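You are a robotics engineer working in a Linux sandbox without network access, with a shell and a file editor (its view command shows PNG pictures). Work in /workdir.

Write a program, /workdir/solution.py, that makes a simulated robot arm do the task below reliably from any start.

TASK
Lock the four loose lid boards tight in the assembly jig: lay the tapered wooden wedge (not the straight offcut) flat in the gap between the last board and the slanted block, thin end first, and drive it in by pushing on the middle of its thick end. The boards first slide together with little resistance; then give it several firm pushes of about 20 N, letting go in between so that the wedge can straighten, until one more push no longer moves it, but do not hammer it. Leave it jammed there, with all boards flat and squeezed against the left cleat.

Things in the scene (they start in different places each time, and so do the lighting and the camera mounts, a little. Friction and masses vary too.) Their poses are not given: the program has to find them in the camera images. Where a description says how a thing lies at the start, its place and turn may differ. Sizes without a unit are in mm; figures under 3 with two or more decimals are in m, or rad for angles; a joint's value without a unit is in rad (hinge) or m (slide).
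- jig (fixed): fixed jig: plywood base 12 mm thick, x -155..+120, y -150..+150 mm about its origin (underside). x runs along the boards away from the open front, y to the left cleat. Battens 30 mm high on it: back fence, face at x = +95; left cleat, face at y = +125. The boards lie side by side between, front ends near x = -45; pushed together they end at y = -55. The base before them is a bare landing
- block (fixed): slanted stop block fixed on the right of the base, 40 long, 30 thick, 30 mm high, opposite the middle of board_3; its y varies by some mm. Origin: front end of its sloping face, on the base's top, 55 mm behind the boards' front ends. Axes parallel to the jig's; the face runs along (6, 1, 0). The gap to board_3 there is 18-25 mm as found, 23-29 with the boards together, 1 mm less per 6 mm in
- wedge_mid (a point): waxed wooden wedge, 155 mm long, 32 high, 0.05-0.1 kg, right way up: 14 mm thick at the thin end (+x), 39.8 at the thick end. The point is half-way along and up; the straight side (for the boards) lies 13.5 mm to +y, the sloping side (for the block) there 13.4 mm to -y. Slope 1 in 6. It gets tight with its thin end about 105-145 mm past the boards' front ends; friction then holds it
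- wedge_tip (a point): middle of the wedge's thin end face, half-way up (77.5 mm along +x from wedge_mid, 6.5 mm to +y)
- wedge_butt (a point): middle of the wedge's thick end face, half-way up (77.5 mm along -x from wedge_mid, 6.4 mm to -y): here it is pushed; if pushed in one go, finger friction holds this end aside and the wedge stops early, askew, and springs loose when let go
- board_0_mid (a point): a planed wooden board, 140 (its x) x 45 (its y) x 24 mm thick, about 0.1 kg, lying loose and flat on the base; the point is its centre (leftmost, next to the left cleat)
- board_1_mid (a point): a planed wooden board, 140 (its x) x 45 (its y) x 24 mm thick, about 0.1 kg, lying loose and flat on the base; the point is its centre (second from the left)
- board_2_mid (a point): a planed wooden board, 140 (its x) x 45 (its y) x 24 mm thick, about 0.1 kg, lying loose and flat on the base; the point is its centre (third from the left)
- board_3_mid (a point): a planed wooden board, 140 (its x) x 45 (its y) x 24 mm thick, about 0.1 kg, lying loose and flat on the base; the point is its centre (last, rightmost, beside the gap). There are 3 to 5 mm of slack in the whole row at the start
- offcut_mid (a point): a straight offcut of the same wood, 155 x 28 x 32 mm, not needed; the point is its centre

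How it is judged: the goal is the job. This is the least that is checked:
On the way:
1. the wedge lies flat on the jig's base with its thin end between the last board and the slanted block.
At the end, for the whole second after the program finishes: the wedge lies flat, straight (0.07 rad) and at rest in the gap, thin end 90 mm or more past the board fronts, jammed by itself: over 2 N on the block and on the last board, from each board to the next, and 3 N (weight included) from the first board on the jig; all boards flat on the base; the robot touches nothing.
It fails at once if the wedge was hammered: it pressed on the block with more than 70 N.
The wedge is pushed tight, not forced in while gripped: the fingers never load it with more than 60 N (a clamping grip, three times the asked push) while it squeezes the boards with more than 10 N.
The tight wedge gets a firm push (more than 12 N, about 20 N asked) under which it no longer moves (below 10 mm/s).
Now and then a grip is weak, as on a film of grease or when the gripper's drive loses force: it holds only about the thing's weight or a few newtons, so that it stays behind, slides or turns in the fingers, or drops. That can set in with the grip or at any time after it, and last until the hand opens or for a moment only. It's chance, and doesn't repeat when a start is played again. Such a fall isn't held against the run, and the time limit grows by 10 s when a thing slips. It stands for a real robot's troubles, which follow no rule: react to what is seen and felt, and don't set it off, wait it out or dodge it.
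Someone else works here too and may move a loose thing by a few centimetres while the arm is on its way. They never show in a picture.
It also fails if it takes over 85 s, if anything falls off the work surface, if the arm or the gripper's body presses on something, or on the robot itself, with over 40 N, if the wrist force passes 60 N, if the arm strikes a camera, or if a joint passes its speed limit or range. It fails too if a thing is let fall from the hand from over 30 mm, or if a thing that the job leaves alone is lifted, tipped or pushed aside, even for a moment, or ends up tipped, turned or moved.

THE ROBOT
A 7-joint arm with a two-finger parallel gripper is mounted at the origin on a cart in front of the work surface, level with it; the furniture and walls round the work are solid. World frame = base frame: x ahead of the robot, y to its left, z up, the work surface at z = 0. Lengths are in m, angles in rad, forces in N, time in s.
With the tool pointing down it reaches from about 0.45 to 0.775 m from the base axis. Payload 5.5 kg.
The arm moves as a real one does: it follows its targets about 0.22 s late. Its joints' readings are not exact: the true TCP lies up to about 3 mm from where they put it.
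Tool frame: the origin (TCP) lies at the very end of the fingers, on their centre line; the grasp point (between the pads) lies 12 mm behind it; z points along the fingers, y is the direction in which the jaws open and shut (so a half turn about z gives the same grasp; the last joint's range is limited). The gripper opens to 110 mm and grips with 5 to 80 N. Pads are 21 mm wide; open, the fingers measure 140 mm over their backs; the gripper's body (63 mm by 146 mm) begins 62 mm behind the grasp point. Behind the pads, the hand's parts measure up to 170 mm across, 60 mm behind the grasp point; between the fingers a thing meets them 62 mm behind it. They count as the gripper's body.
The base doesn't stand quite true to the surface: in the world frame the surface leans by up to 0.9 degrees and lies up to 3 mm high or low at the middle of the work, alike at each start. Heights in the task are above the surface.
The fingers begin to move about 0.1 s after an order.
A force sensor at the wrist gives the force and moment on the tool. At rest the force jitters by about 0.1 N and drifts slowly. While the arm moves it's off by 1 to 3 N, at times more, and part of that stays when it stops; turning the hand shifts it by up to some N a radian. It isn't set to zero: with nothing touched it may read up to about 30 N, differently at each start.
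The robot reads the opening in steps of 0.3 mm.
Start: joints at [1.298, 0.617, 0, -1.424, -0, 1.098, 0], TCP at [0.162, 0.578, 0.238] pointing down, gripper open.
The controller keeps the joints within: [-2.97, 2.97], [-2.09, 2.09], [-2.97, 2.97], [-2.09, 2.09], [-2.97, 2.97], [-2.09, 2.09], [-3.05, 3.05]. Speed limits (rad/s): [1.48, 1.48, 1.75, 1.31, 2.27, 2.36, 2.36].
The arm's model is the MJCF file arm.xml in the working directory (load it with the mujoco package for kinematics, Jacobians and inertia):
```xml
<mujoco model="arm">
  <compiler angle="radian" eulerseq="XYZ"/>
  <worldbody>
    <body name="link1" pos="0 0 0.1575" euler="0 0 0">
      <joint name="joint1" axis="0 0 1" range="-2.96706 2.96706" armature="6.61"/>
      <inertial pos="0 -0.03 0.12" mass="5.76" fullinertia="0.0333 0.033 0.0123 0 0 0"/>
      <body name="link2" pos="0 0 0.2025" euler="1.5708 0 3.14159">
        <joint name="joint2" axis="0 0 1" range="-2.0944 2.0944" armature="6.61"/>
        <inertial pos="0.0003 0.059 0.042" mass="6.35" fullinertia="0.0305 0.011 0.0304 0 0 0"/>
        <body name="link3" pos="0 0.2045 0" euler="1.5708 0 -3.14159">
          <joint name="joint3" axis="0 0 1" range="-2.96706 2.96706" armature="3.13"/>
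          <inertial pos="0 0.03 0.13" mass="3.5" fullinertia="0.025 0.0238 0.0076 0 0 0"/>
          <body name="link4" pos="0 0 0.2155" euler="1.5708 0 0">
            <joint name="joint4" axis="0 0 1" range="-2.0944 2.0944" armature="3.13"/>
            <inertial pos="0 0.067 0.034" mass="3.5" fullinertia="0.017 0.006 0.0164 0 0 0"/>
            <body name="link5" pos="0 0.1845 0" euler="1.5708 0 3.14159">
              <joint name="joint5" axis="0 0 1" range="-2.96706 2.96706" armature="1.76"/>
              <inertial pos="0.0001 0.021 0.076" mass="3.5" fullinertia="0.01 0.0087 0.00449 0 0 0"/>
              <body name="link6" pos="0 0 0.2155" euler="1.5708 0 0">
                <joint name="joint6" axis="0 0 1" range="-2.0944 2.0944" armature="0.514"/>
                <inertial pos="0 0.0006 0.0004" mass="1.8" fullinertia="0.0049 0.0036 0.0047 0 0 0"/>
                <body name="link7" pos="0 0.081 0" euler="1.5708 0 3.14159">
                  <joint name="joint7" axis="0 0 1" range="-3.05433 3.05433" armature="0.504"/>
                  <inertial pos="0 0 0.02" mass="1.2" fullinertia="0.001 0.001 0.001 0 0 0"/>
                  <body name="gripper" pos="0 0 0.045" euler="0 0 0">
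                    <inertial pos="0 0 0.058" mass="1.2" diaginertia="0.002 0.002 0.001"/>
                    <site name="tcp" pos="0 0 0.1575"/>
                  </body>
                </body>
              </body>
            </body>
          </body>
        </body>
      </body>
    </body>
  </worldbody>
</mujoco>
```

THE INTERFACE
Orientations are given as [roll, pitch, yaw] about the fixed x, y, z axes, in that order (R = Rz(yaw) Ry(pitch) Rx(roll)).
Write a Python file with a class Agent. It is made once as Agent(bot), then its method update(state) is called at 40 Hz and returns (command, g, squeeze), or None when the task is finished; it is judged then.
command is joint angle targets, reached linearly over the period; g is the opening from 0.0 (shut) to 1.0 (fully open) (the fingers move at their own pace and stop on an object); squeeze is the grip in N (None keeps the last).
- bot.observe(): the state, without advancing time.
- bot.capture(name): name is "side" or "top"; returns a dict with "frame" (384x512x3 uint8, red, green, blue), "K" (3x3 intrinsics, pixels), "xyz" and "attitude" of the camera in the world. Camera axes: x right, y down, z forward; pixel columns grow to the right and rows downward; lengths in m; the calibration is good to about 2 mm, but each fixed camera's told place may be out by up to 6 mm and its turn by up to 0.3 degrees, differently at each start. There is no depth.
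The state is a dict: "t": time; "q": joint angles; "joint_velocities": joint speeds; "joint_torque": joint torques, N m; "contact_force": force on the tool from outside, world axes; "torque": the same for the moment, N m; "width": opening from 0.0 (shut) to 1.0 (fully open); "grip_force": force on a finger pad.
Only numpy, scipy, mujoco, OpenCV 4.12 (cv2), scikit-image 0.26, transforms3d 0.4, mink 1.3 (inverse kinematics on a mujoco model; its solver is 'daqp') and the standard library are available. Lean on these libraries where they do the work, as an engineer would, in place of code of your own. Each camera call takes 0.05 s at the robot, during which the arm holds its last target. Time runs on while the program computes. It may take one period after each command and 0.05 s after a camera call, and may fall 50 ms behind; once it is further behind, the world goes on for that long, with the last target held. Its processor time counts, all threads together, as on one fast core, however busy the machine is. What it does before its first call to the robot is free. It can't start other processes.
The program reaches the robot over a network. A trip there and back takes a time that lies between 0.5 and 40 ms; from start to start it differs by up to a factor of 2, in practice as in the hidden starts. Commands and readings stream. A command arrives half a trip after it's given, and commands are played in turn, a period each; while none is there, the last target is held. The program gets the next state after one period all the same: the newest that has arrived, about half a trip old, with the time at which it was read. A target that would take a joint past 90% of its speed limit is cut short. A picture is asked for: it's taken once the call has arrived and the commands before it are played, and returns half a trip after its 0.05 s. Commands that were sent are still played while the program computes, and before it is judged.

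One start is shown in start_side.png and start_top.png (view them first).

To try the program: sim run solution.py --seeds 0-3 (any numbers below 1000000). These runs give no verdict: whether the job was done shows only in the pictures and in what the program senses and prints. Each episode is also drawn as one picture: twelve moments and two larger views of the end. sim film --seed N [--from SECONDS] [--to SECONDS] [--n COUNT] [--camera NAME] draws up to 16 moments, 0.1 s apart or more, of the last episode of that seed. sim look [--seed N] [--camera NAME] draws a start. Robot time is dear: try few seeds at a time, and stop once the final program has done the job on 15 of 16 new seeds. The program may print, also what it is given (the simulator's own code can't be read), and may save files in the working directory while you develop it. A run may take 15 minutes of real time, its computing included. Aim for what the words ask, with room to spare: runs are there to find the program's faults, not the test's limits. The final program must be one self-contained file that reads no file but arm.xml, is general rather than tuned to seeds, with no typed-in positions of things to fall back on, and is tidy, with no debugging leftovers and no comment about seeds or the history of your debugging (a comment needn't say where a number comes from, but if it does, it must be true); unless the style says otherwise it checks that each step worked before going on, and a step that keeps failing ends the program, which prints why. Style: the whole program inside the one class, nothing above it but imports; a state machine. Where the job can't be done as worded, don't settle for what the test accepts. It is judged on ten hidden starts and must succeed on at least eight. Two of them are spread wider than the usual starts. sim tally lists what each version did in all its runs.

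View /workdir/start_side.png

View /workdir/start_top.png

```bash
cd /workdir; ls -la; sim --help; nproc; python -c "import mujoco,cv2;print(mujoco.__version__)"
```

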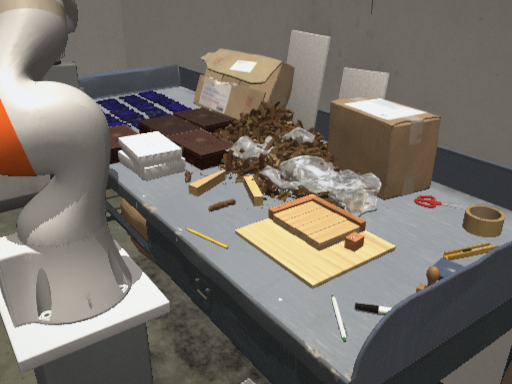

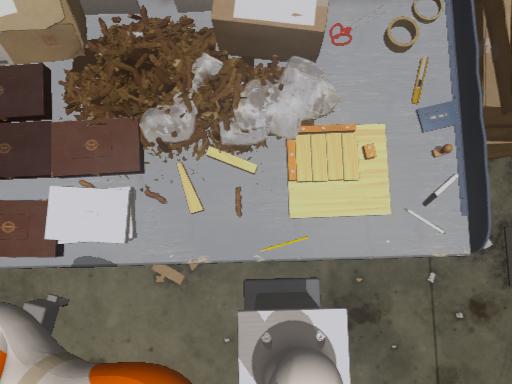

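```text
total 548
drwxr-xr-x  3 agent agent   4096 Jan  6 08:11 .
drwxr-xr-x 23 root  root    4096 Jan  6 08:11 ..
-rw-r--r--  1 agent agent   2241 Jan  1  1970 arm.xml
drwxr-xr-x  2 agent agent   4096 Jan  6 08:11 pics
-rw-r--r--  1 agent agent 300271 Jan  1  1970 start_side.png
-rw-r--r--  1 agent agent 237815 Jan  1  1970 start_top.png
usage: sim [-h] {run,look,film,tally} ...

positional arguments:
  {run,look,film,tally}

options:
  -h, --help            show this help message and exit
4
3.10.0
```

```bash
cd /workdir; for c in run look film tally; do sim $c --help; done; ls pics; sim look --seed 1; sim look --seed 2 --camera top; ls pics
python -c "
import cv2
a=cv2.imread('start_top.png')[100:260,150:420];b=cv2.imread('start_side.png')[150:300,160:430]
import numpy as np
cv2.imwrite('z.png',cv2.resize(np.vstack([a,b]),None,fx=4,fy=4,interpolation=cv2.INTER_CUBIC))"
```

View /workdir/z.png

```text
usage: sim run [-h] [--seeds SEEDS] [--film] program

positional arguments:
  program

options:
  -h, --help     show this help message and exit
  --seeds SEEDS
  --film
usage: sim look [-h] [--seed SEED] [--camera CAMERA]

options:
  -h, --help       show this help message and exit
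  --seed SEED
  --camera CAMERA
usage: sim film [-h] [--seed SEED] [--from START] [--to STOP] [--n N]
                [--camera CAMERA]

options:
  -h, --help       show this help message and exit
  --seed SEED
  --from START
  --to STOP
  --n N
  --camera CAMERA
usage: sim tally [-h] [program]

positional arguments:
  program

options:
  -h, --help  show this help message and exit
picture: /workdir/pics/look_1.png
picture: /workdir/pics/look_2.png
look_1.png
look_2.png
```

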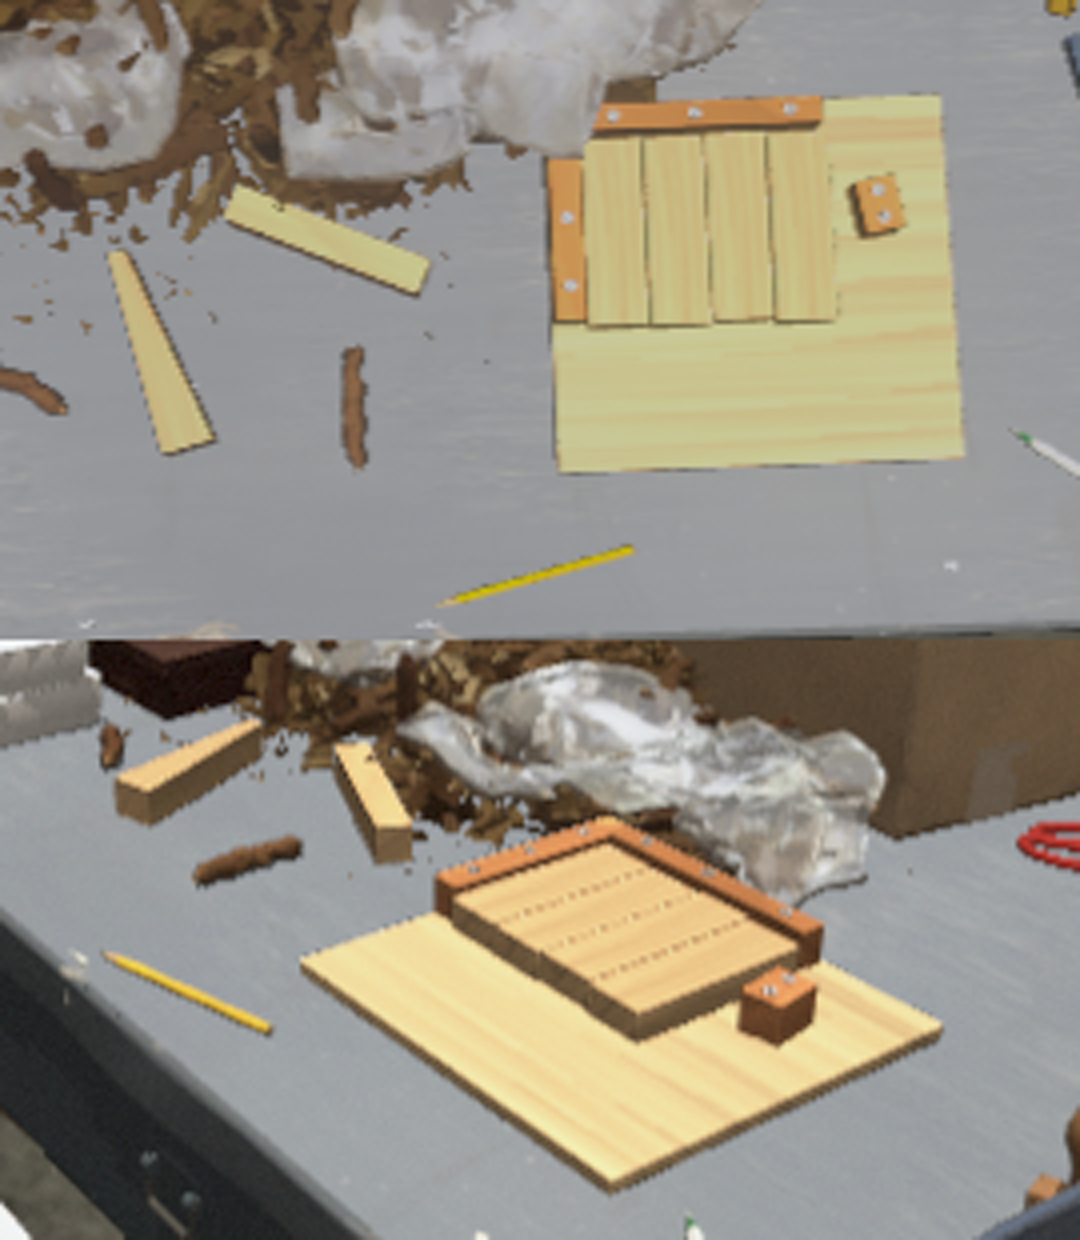

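```bash
cd /workdir; mkdir -p data; cat > cap.py <<'E'
import numpy as np, pickle, time, os
class Agent:
    def __init__(s,bot):
        d={n:bot.capture(n) for n in('top','side')}
        d['state']=bot.observe()
        k=len(os.listdir('data'))
        pickle.dump(d,open('data/%d_%d.pkl'%(k,os.getpid()),'wb'))
        print(k,os.getpid(),{n:(np.round(d[n]['xyz'],3),np.round(d[n]['attitude'],3),d[n]['K'][0]) for n in('top','side')}, d['state'])
    def update(s,st): return None
E
time sim run cap.py --seeds 0-11; ls data pics
```

View /workdir/pics/look_1.png

```text
seed 0: ran (1.42 s)
  peaks (forces smoothed over 0.04 s; joint_speed as a share of its limit): {'wrist_N': 0.02, 'joint_speed': 0.0}
  printed:
    3 985 {'top': (array([0.378, 0.07 , 1.359]), array([-3.049,  0.007, -1.568]), array([453.47113484,   0.        , 259.79957132])), 'side': (array([-0.196, -0.926,  0.604]), array([-2.006,  0.024, -0.618]), array([478.19736496,   0.        , 245.63954058]))} {'t': 0.125, 'q': array([ 1.29799934e+00,  6.17300785e-01,  6.85222460e-07, -1.42440018e+00,
            3.72367730e-07,  1.09829886e+00, -1.42939638e-06]), 'joint_velocities': array([-0.00053676, -0.00092047,  0.00238251,  0.00108633,  0.00148657,
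           -0.00053831,  0.00124911]), 'joint_torque': array([ 9.37047734e-03, -6.06336130e+01, -4.53289403e-01,  2.46104391e+01,
           -6.23914424e-01,  3.27685884e-02,  2.08158985e-02]), 'contact_force': array([ 2.5351829 ,  4.50452732, -7.50987069]), 'torque': array([ 0.18932197, -0.02710528,  0.05192924]), 'grip_force': 0.0, 'width': 0.9988235294117647}
seed 1: ran (1.52 s, 0.07 s of it while the program computed)
  peaks (forces smoothed over 0.04 s; joint_speed as a share of its limit): {'wrist_N': 0.02, 'joint_speed': 0.0}
  printed:
    0 987 {'top': (array([0.378, 0.059, 1.355]), array([-3.074e+00,  3.000e-03, -1.590e+00]), array([453.47113484,   0.        , 259.79957132])), 'side': (array([-0.178, -0.921,  0.627]), array([-2.04 ,  0.012, -0.608]), array([478.19736496,   0.        , 245.63954058]))} {'t': 0.2083, 'q': array([ 1.29799955e+00,  6.17299262e-01,  1.24697552e-06, -1.42439692e+00,
           -1.94820398e-07,  1.09829704e+00,  2.79384421e-07]), 'joint_velocities': array([ 0.00053298, -0.00076502,  0.0005703 , -0.00139491,  0.00184972,
           -0.00138848, -0.00100674]), 'joint_torque': array([ 1.64012440e-02, -6.06246569e+01, -4.79964191e-01,  2.46066740e+01,
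           -6.27312406e-01,  2.57901656e-02,  1.63766396e-02]), 'contact_force': array([ 0.54980568, -4.50987777, -1.9948564 ]), 'torque': array([-0.00728885, -0.01762142,  0.05072367]), 'grip_force': 0.0, 'width': 0.9988235294117647}
seed 2: ran (1.5 s, 0.06 s of it while the program computed)
  peaks (forces smoothed over 0.04 s; joint_speed as a share of its limit): {'wrist_N': 0.02, 'joint_speed': 0.0}
  printed:
    1 984 {'top': (array([0.364, 0.052, 1.384]), array([-3.052,  0.014, -1.6  ]), array([453.47113484,   0.        , 259.79957132])), 'side': (array([-0.173, -0.926,  0.622]), array([-2.001,  0.02 , -0.6  ]), array([478.19736496,   0.        , 245.63954058]))} {'t': 0.1917, 'q': array([ 1.29799946e+00,  6.17300336e-01, -5.71178752e-07, -1.42439905e+00,
           -1.20313066e-06,  1.09829846e+00,  8.57970300e-07]), 'joint_velocities': array([ 3.01359257e-04,  1.15903148e-03, -8.79376104e-04, -1.67816018e-04,
           -2.41152903e-04,  2.19192314e-03, -3.31637104e-05]), 'joint_torque': array([ 1.48746747e-02, -6.06415683e+01, -4.81519909e-01,  2.46030056e+01,
           -6.25933608e-01,  2.27626910e-02,  7.83511238e-03]), 'contact_force': array([-0.07270434, -1.57793583, -6.59038594]), 'torque': array([-0.02156554, -0.09883903,  0.0304068 ]), 'grip_force': 0.0, 'width': 0.9988235294117647}
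seed 3: ran (1.49 s, 0.06 s of it while the program computed)
  peaks (forces smoothed over 0.04 s; joint_speed as a share of its limit): {'wrist_N': 0.02, 'joint_speed': 0.0}
  printed:
    2 989 {'top': (array([0.38 , 0.051, 1.378]), array([-3.066,  0.012, -1.583]), array([453.47113484,   0.        , 259.79957132])), 'side': (array([-0.196, -0.928,  0.619]), array([-2.018, -0.026, -0.593]), array([478.19736496,   0.        , 245.63954058]))} {'t': 0.1833, 'q': array([ 1.29799923e+00,  6.17299993e-01, -8.22299706e-07, -1.42439851e+00,
           -1.04561831e-06,  1.09829995e+00, -8.45935876e-07]), 'joint_velocities': array([-1.41940461e-03, -6.81931692e-04, -2.33487492e-05,  9.85850983e-04,
           -4.32422954e-04,  1.01935850e-03, -1.18324128e-03]), 'joint_torque': array([-1.40098385e-03, -6.06311531e+01, -4.84516944e-01,  2.46096885e+01,
           -6.03962965e-01,  3.90514898e-02,  1.21539915e-02]), 'contact_force': array([2.21446476, 0.03689527, 0.49171954]), 'torque': array([-0.00801578, -0.02786547,  0.01354924]), 'grip_force': 0.0, 'width': 0.9988235294117647}
seed 4: ran (1.44 s)
  peaks (forces smoothed over 0.04 s; joint_speed as a share of its limit): {'wrist_N': 0.02, 'joint_speed': 0.0}
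  printed:
    6 1017 {'top': (array([0.38 , 0.058, 1.351]), array([-3.047e+00,  3.000e-03, -1.604e+00]), array([453.47113484,   0.        , 259.79957132])), 'side': (array([-0.189, -0.92 ,  0.628]), array([-2.016, -0.016, -0.61 ]), array([478.19736496,   0.        , 245.63954058]))} {'t': 0.1333, 'q': array([ 1.29799891e+00,  6.17301301e-01,  1.65151617e-07, -1.42440112e+00,
            5.67357580e-07,  1.09829670e+00,  8.53839150e-07]), 'joint_velocities': array([ 0.00092013, -0.00098526, -0.00041385, -0.00016517, -0.00073247,
            0.00119131, -0.00128678]), 'joint_torque': array([ 1.91973354e-02, -6.06357109e+01, -4.79385056e-01,  2.46024411e+01,
           -6.11181991e-01,  6.88400833e-03, -2.27194205e-03]), 'contact_force': array([-5.62324707, -0.55716587, -1.60969994]), 'torque': array([-0.04090834,  0.16190881,  0.06769858]), 'grip_force': 0.0, 'width': 0.9988235294117647}
seed 5: ran (1.44 s)
  peaks (forces smoothed over 0.04 s; joint_speed as a share of its limit): {'wrist_N': 0.02, 'joint_speed': 0.0}
  printed:
    4 1020 {'top': (array([0.355, 0.058, 1.381]), array([-3.041,  0.007, -1.591]), array([453.47113484,   0.        , 259.79957132])), 'side': (array([-0.167, -0.931,  0.613]), array([-2.01 ,  0.022, -0.58 ]), array([478.19736496,   0.        , 245.63954058]))} {'t': 0.1333, 'q': array([ 1.29799978e+00,  6.17300295e-01, -7.88228014e-07, -1.42439981e+00,
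           -7.87561144e-07,  1.09829888e+00,  5.35447146e-07]), 'joint_velocities': array([-0.00016641, -0.0009005 , -0.0006865 ,  0.00047141, -0.00104409,
            0.00065129, -0.00023525]), 'joint_torque': array([-4.53882701e-03, -6.06353252e+01, -4.85845493e-01,  2.46116778e+01,
           -6.53643724e-01,  1.65610986e-02, -8.74262637e-03]), 'contact_force': array([ 0.8419176 , -5.31991861, -0.97400461]), 'torque': array([-0.33432985, -0.01713944, -0.21897967]), 'grip_force': 0.0, 'width': 0.9988235294117647}
seed 6: ran (1.43 s)
  peaks (forces smoothed over 0.04 s; joint_speed as a share of its limit): {'wrist_N': 0.02, 'joint_speed': 0.0}
  printed:
    5 1023 {'top': (array([0.362, 0.039, 1.382]), array([-3.055,  0.011, -1.547]), array([453.47113484,   0.        , 259.79957132])), 'side': (array([-0.193, -0.931,  0.628]), array([-2.016, -0.003, -0.593]), array([478.19736496,   0.        , 245.63954058]))} {'t': 0.125, 'q': array([ 1.29800070e+00,  6.17300256e-01, -6.64509612e-07, -1.42440108e+00,
           -1.32626773e-06,  1.09829952e+00, -4.68059398e-07]), 'joint_velocities': array([ 1.56436551e-03,  9.86869564e-05, -6.85393996e-04,  2.82016493e-04,
            1.57515982e-03,  7.63659216e-04,  7.33651518e-04]), 'joint_torque': array([ 6.70796064e-03, -6.06239501e+01, -4.86662478e-01,  2.46038290e+01,
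           -6.32173335e-01,  1.54031889e-02,  5.04047439e-03]), 'contact_force': array([-2.18899355,  6.11266446,  0.64108049]), 'torque': array([ 0.19922009,  0.0892137 , -0.06215035]), 'grip_force': 0.0, 'width': 0.9988235294117647}
seed 7: ran (1.42 s)
  peaks (forces smoothed over 0.04 s; joint_speed as a share of its limit): {'wrist_N': 0.02, 'joint_speed': 0.0}
  printed:
    7 1035 {'top': (array([0.379, 0.068, 1.352]), array([-3.067, -0.017, -1.587]), array([453.47113484,   0.        , 259.79957132])), 'side': (array([-0.194, -0.945,  0.598]), array([-1.993, -0.017, -0.585]), array([478.19736496,   0.        , 245.63954058]))} {'t': 0.125, 'q': array([ 1.29799834e+00,  6.17301738e-01, -1.84228961e-06, -1.42440022e+00,
            7.77328770e-08,  1.09830004e+00,  4.25226010e-07]), 'joint_velocities': array([ 0.00061827, -0.00125248,  0.00019697,  0.00096187, -0.00010158,
            0.00161081, -0.00090542]), 'joint_torque': array([ 2.25126394e-02, -6.06301572e+01, -4.91559522e-01,  2.46446384e+01,
           -6.02063720e-01,  1.42102295e-03, -1.72414022e-02]), 'contact_force': array([ 1.27420518, -4.2550272 ,  0.4224969 ]), 'torque': array([-0.0992876 , -0.03543259, -0.01016984]), 'grip_force': 0.0, 'width': 0.9988235294117647}
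seed 8: ran (1.43 s)
  peaks (forces smoothed over 0.04 s; joint_speed as a share of its limit): {'wrist_N': 0.02, 'joint_speed': 0.0}
  printed:
    8 1044 {'top': (array([0.353, 0.064, 1.373]), array([-3.037e+00, -3.000e-03, -1.600e+00]), array([453.47113484,   0.        , 259.79957132])), 'side': (array([-0.167, -0.918,  0.621]), array([-2.031,  0.018, -0.616]), array([478.19736496,   0.        , 245.63954058]))} {'t': 0.125, 'q': array([ 1.29799802e+00,  6.17300834e-01,  2.05930627e-06, -1.42439773e+00,
            1.20300055e-06,  1.09829725e+00,  8.24730123e-07]), 'joint_velocities': array([-2.56470520e-03,  2.58251335e-04, -1.98045637e-03, -5.97240024e-04,
            6.63356295e-04,  7.70475672e-04, -6.47874717e-05]), 'joint_torque': array([ 8.61868286e-03, -6.06087385e+01, -4.74711349e-01,  2.46039424e+01,
           -6.24144293e-01, -1.05263391e-02, -3.14360262e-03]), 'contact_force': array([-0.21644866,  0.06335453,  4.03363456]), 'torque': array([ 0.04208042, -0.05993171,  0.00550884]), 'grip_force': 0.0, 'width': 0.9988235294117647}
seed 9: ran (1.42 s)
  peaks (forces smoothed over 0.04 s; joint_speed as a share of its limit): {'wrist_N': 0.02, 'joint_speed': 0.0}
  printed:
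    9 1052 {'top': (array([0.352, 0.053, 1.378]), array([-3.038,  0.021, -1.561]), array([453.47113484,   0.        , 259.79957132])), 'side': (array([-0.177, -0.945,  0.611]), array([-2.004, -0.01 , -0.579]), array([478.19736496,   0.        , 245.63954058]))} {'t': 0.1167, 'q': array([ 1.29800034e+00,  6.17300756e-01, -1.61606058e-06, -1.42439930e+00,
           -7.67766298e-07,  1.09829808e+00,  1.72924130e-08]), 'joint_velocities': array([ 3.95628098e-04, -8.39093616e-04,  3.65159822e-05, -2.93648187e-05,
            1.39782012e-03, -8.73736066e-04, -6.17888282e-04]), 'joint_torque': array([-7.73949254e-03, -6.06400628e+01, -4.89043384e-01,  2.45773650e+01,
           -6.30536167e-01,  1.51284965e-02, -1.19901018e-02]), 'contact_force': array([-2.30916631, -1.42543986, -3.15541142]), 'torque': array([-0.02003676,  0.03990818,  0.00404062]), 'grip_force': 0.0, 'width': 0.9988235294117647}
seed 10: ran (1.43 s)
  peaks (forces smoothed over 0.04 s; joint_speed as a share of its limit): {'wrist_N': 0.02, 'joint_speed': 0.0}
  printed:
    10 1055 {'top': (array([0.367, 0.054, 1.385]), array([-3.056e+00, -3.000e-03, -1.600e+00]), array([453.47113484,   0.        , 259.79957132])), 'side': (array([-0.181, -0.905,  0.604]), array([-2.004, -0.02 , -0.583]), array([478.19736496,   0.        , 245.63954058]))} {'t': 0.125, 'q': array([ 1.29800082e+00,  6.17298202e-01, -2.37541967e-06, -1.42440006e+00,
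            1.28731195e-06,  1.09829982e+00,  1.50489318e-06]), 'joint_velocities': array([ 0.00021036,  0.00128621, -0.00067732, -0.00014591,  0.00038453,
            0.00062334,  0.00056085]), 'joint_torque': array([ 3.74273871e-04, -6.06250055e+01, -4.81047608e-01,  2.46053643e+01,
           -6.40577510e-01,  3.62893868e-02,  1.66333942e-02]), 'contact_force': array([1.72422049, 7.9838367 , 4.68757821]), 'torque': array([-0.01406462,  0.11992354, -0.20540919]), 'grip_force': 0.0, 'width': 0.9988235294117647}
seed 11: ran (1.42 s)
  peaks (forces smoothed over 0.04 s; joint_speed as a share of its limit): {'wrist_N': 0.02, 'joint_speed': 0.0}
  printed:
    11 1068 {'top': (array([0.356, 0.056, 1.353]), array([-3.031,  0.009, -1.561]), array([453.47113484,   0.        , 259.79957132])), 'side': (array([-0.191, -0.928,  0.609]), array([-1.99 , -0.013, -0.584]), array([478.19736496,   0.        , 245.63954058]))} {'t': 0.125, 'q': array([ 1.29800087e+00,  6.17300745e-01, -3.07186731e-07, -1.42439958e+00,
           -1.82139892e-06,  1.09829890e+00, -7.03836706e-07]), 'joint_velocities': array([ 8.50968684e-04,  5.44698630e-05,  1.03588604e-03, -3.43042204e-04,
            6.39334156e-04,  1.66372311e-03,  5.13023338e-04]), 'joint_torque': array([ 2.53691966e-03, -6.06416468e+01, -4.80997456e-01,  2.45860117e+01,
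           -6.15454898e-01,  1.74211609e-02, -1.89325266e-02]), 'contact_force': array([-3.62487138,  2.39131002, -2.81989697]), 'torque': array([ 0.02292616, -0.01829581, -0.03933485]), 'grip_force': 0.0, 'width': 0.9988235294117647}
12 run
data:
0_987.pkl
10_1055.pkl
11_1068.pkl
1_984.pkl
2_989.pkl
3_985.pkl
4_1020.pkl
5_1023.pkl
6_1017.pkl
7_1035.pkl
8_1044.pkl
9_1052.pkl

pics:
look_1.png
look_2.png

real	0m54.685s
user	0m0.035s
sys	0m0.036s
```

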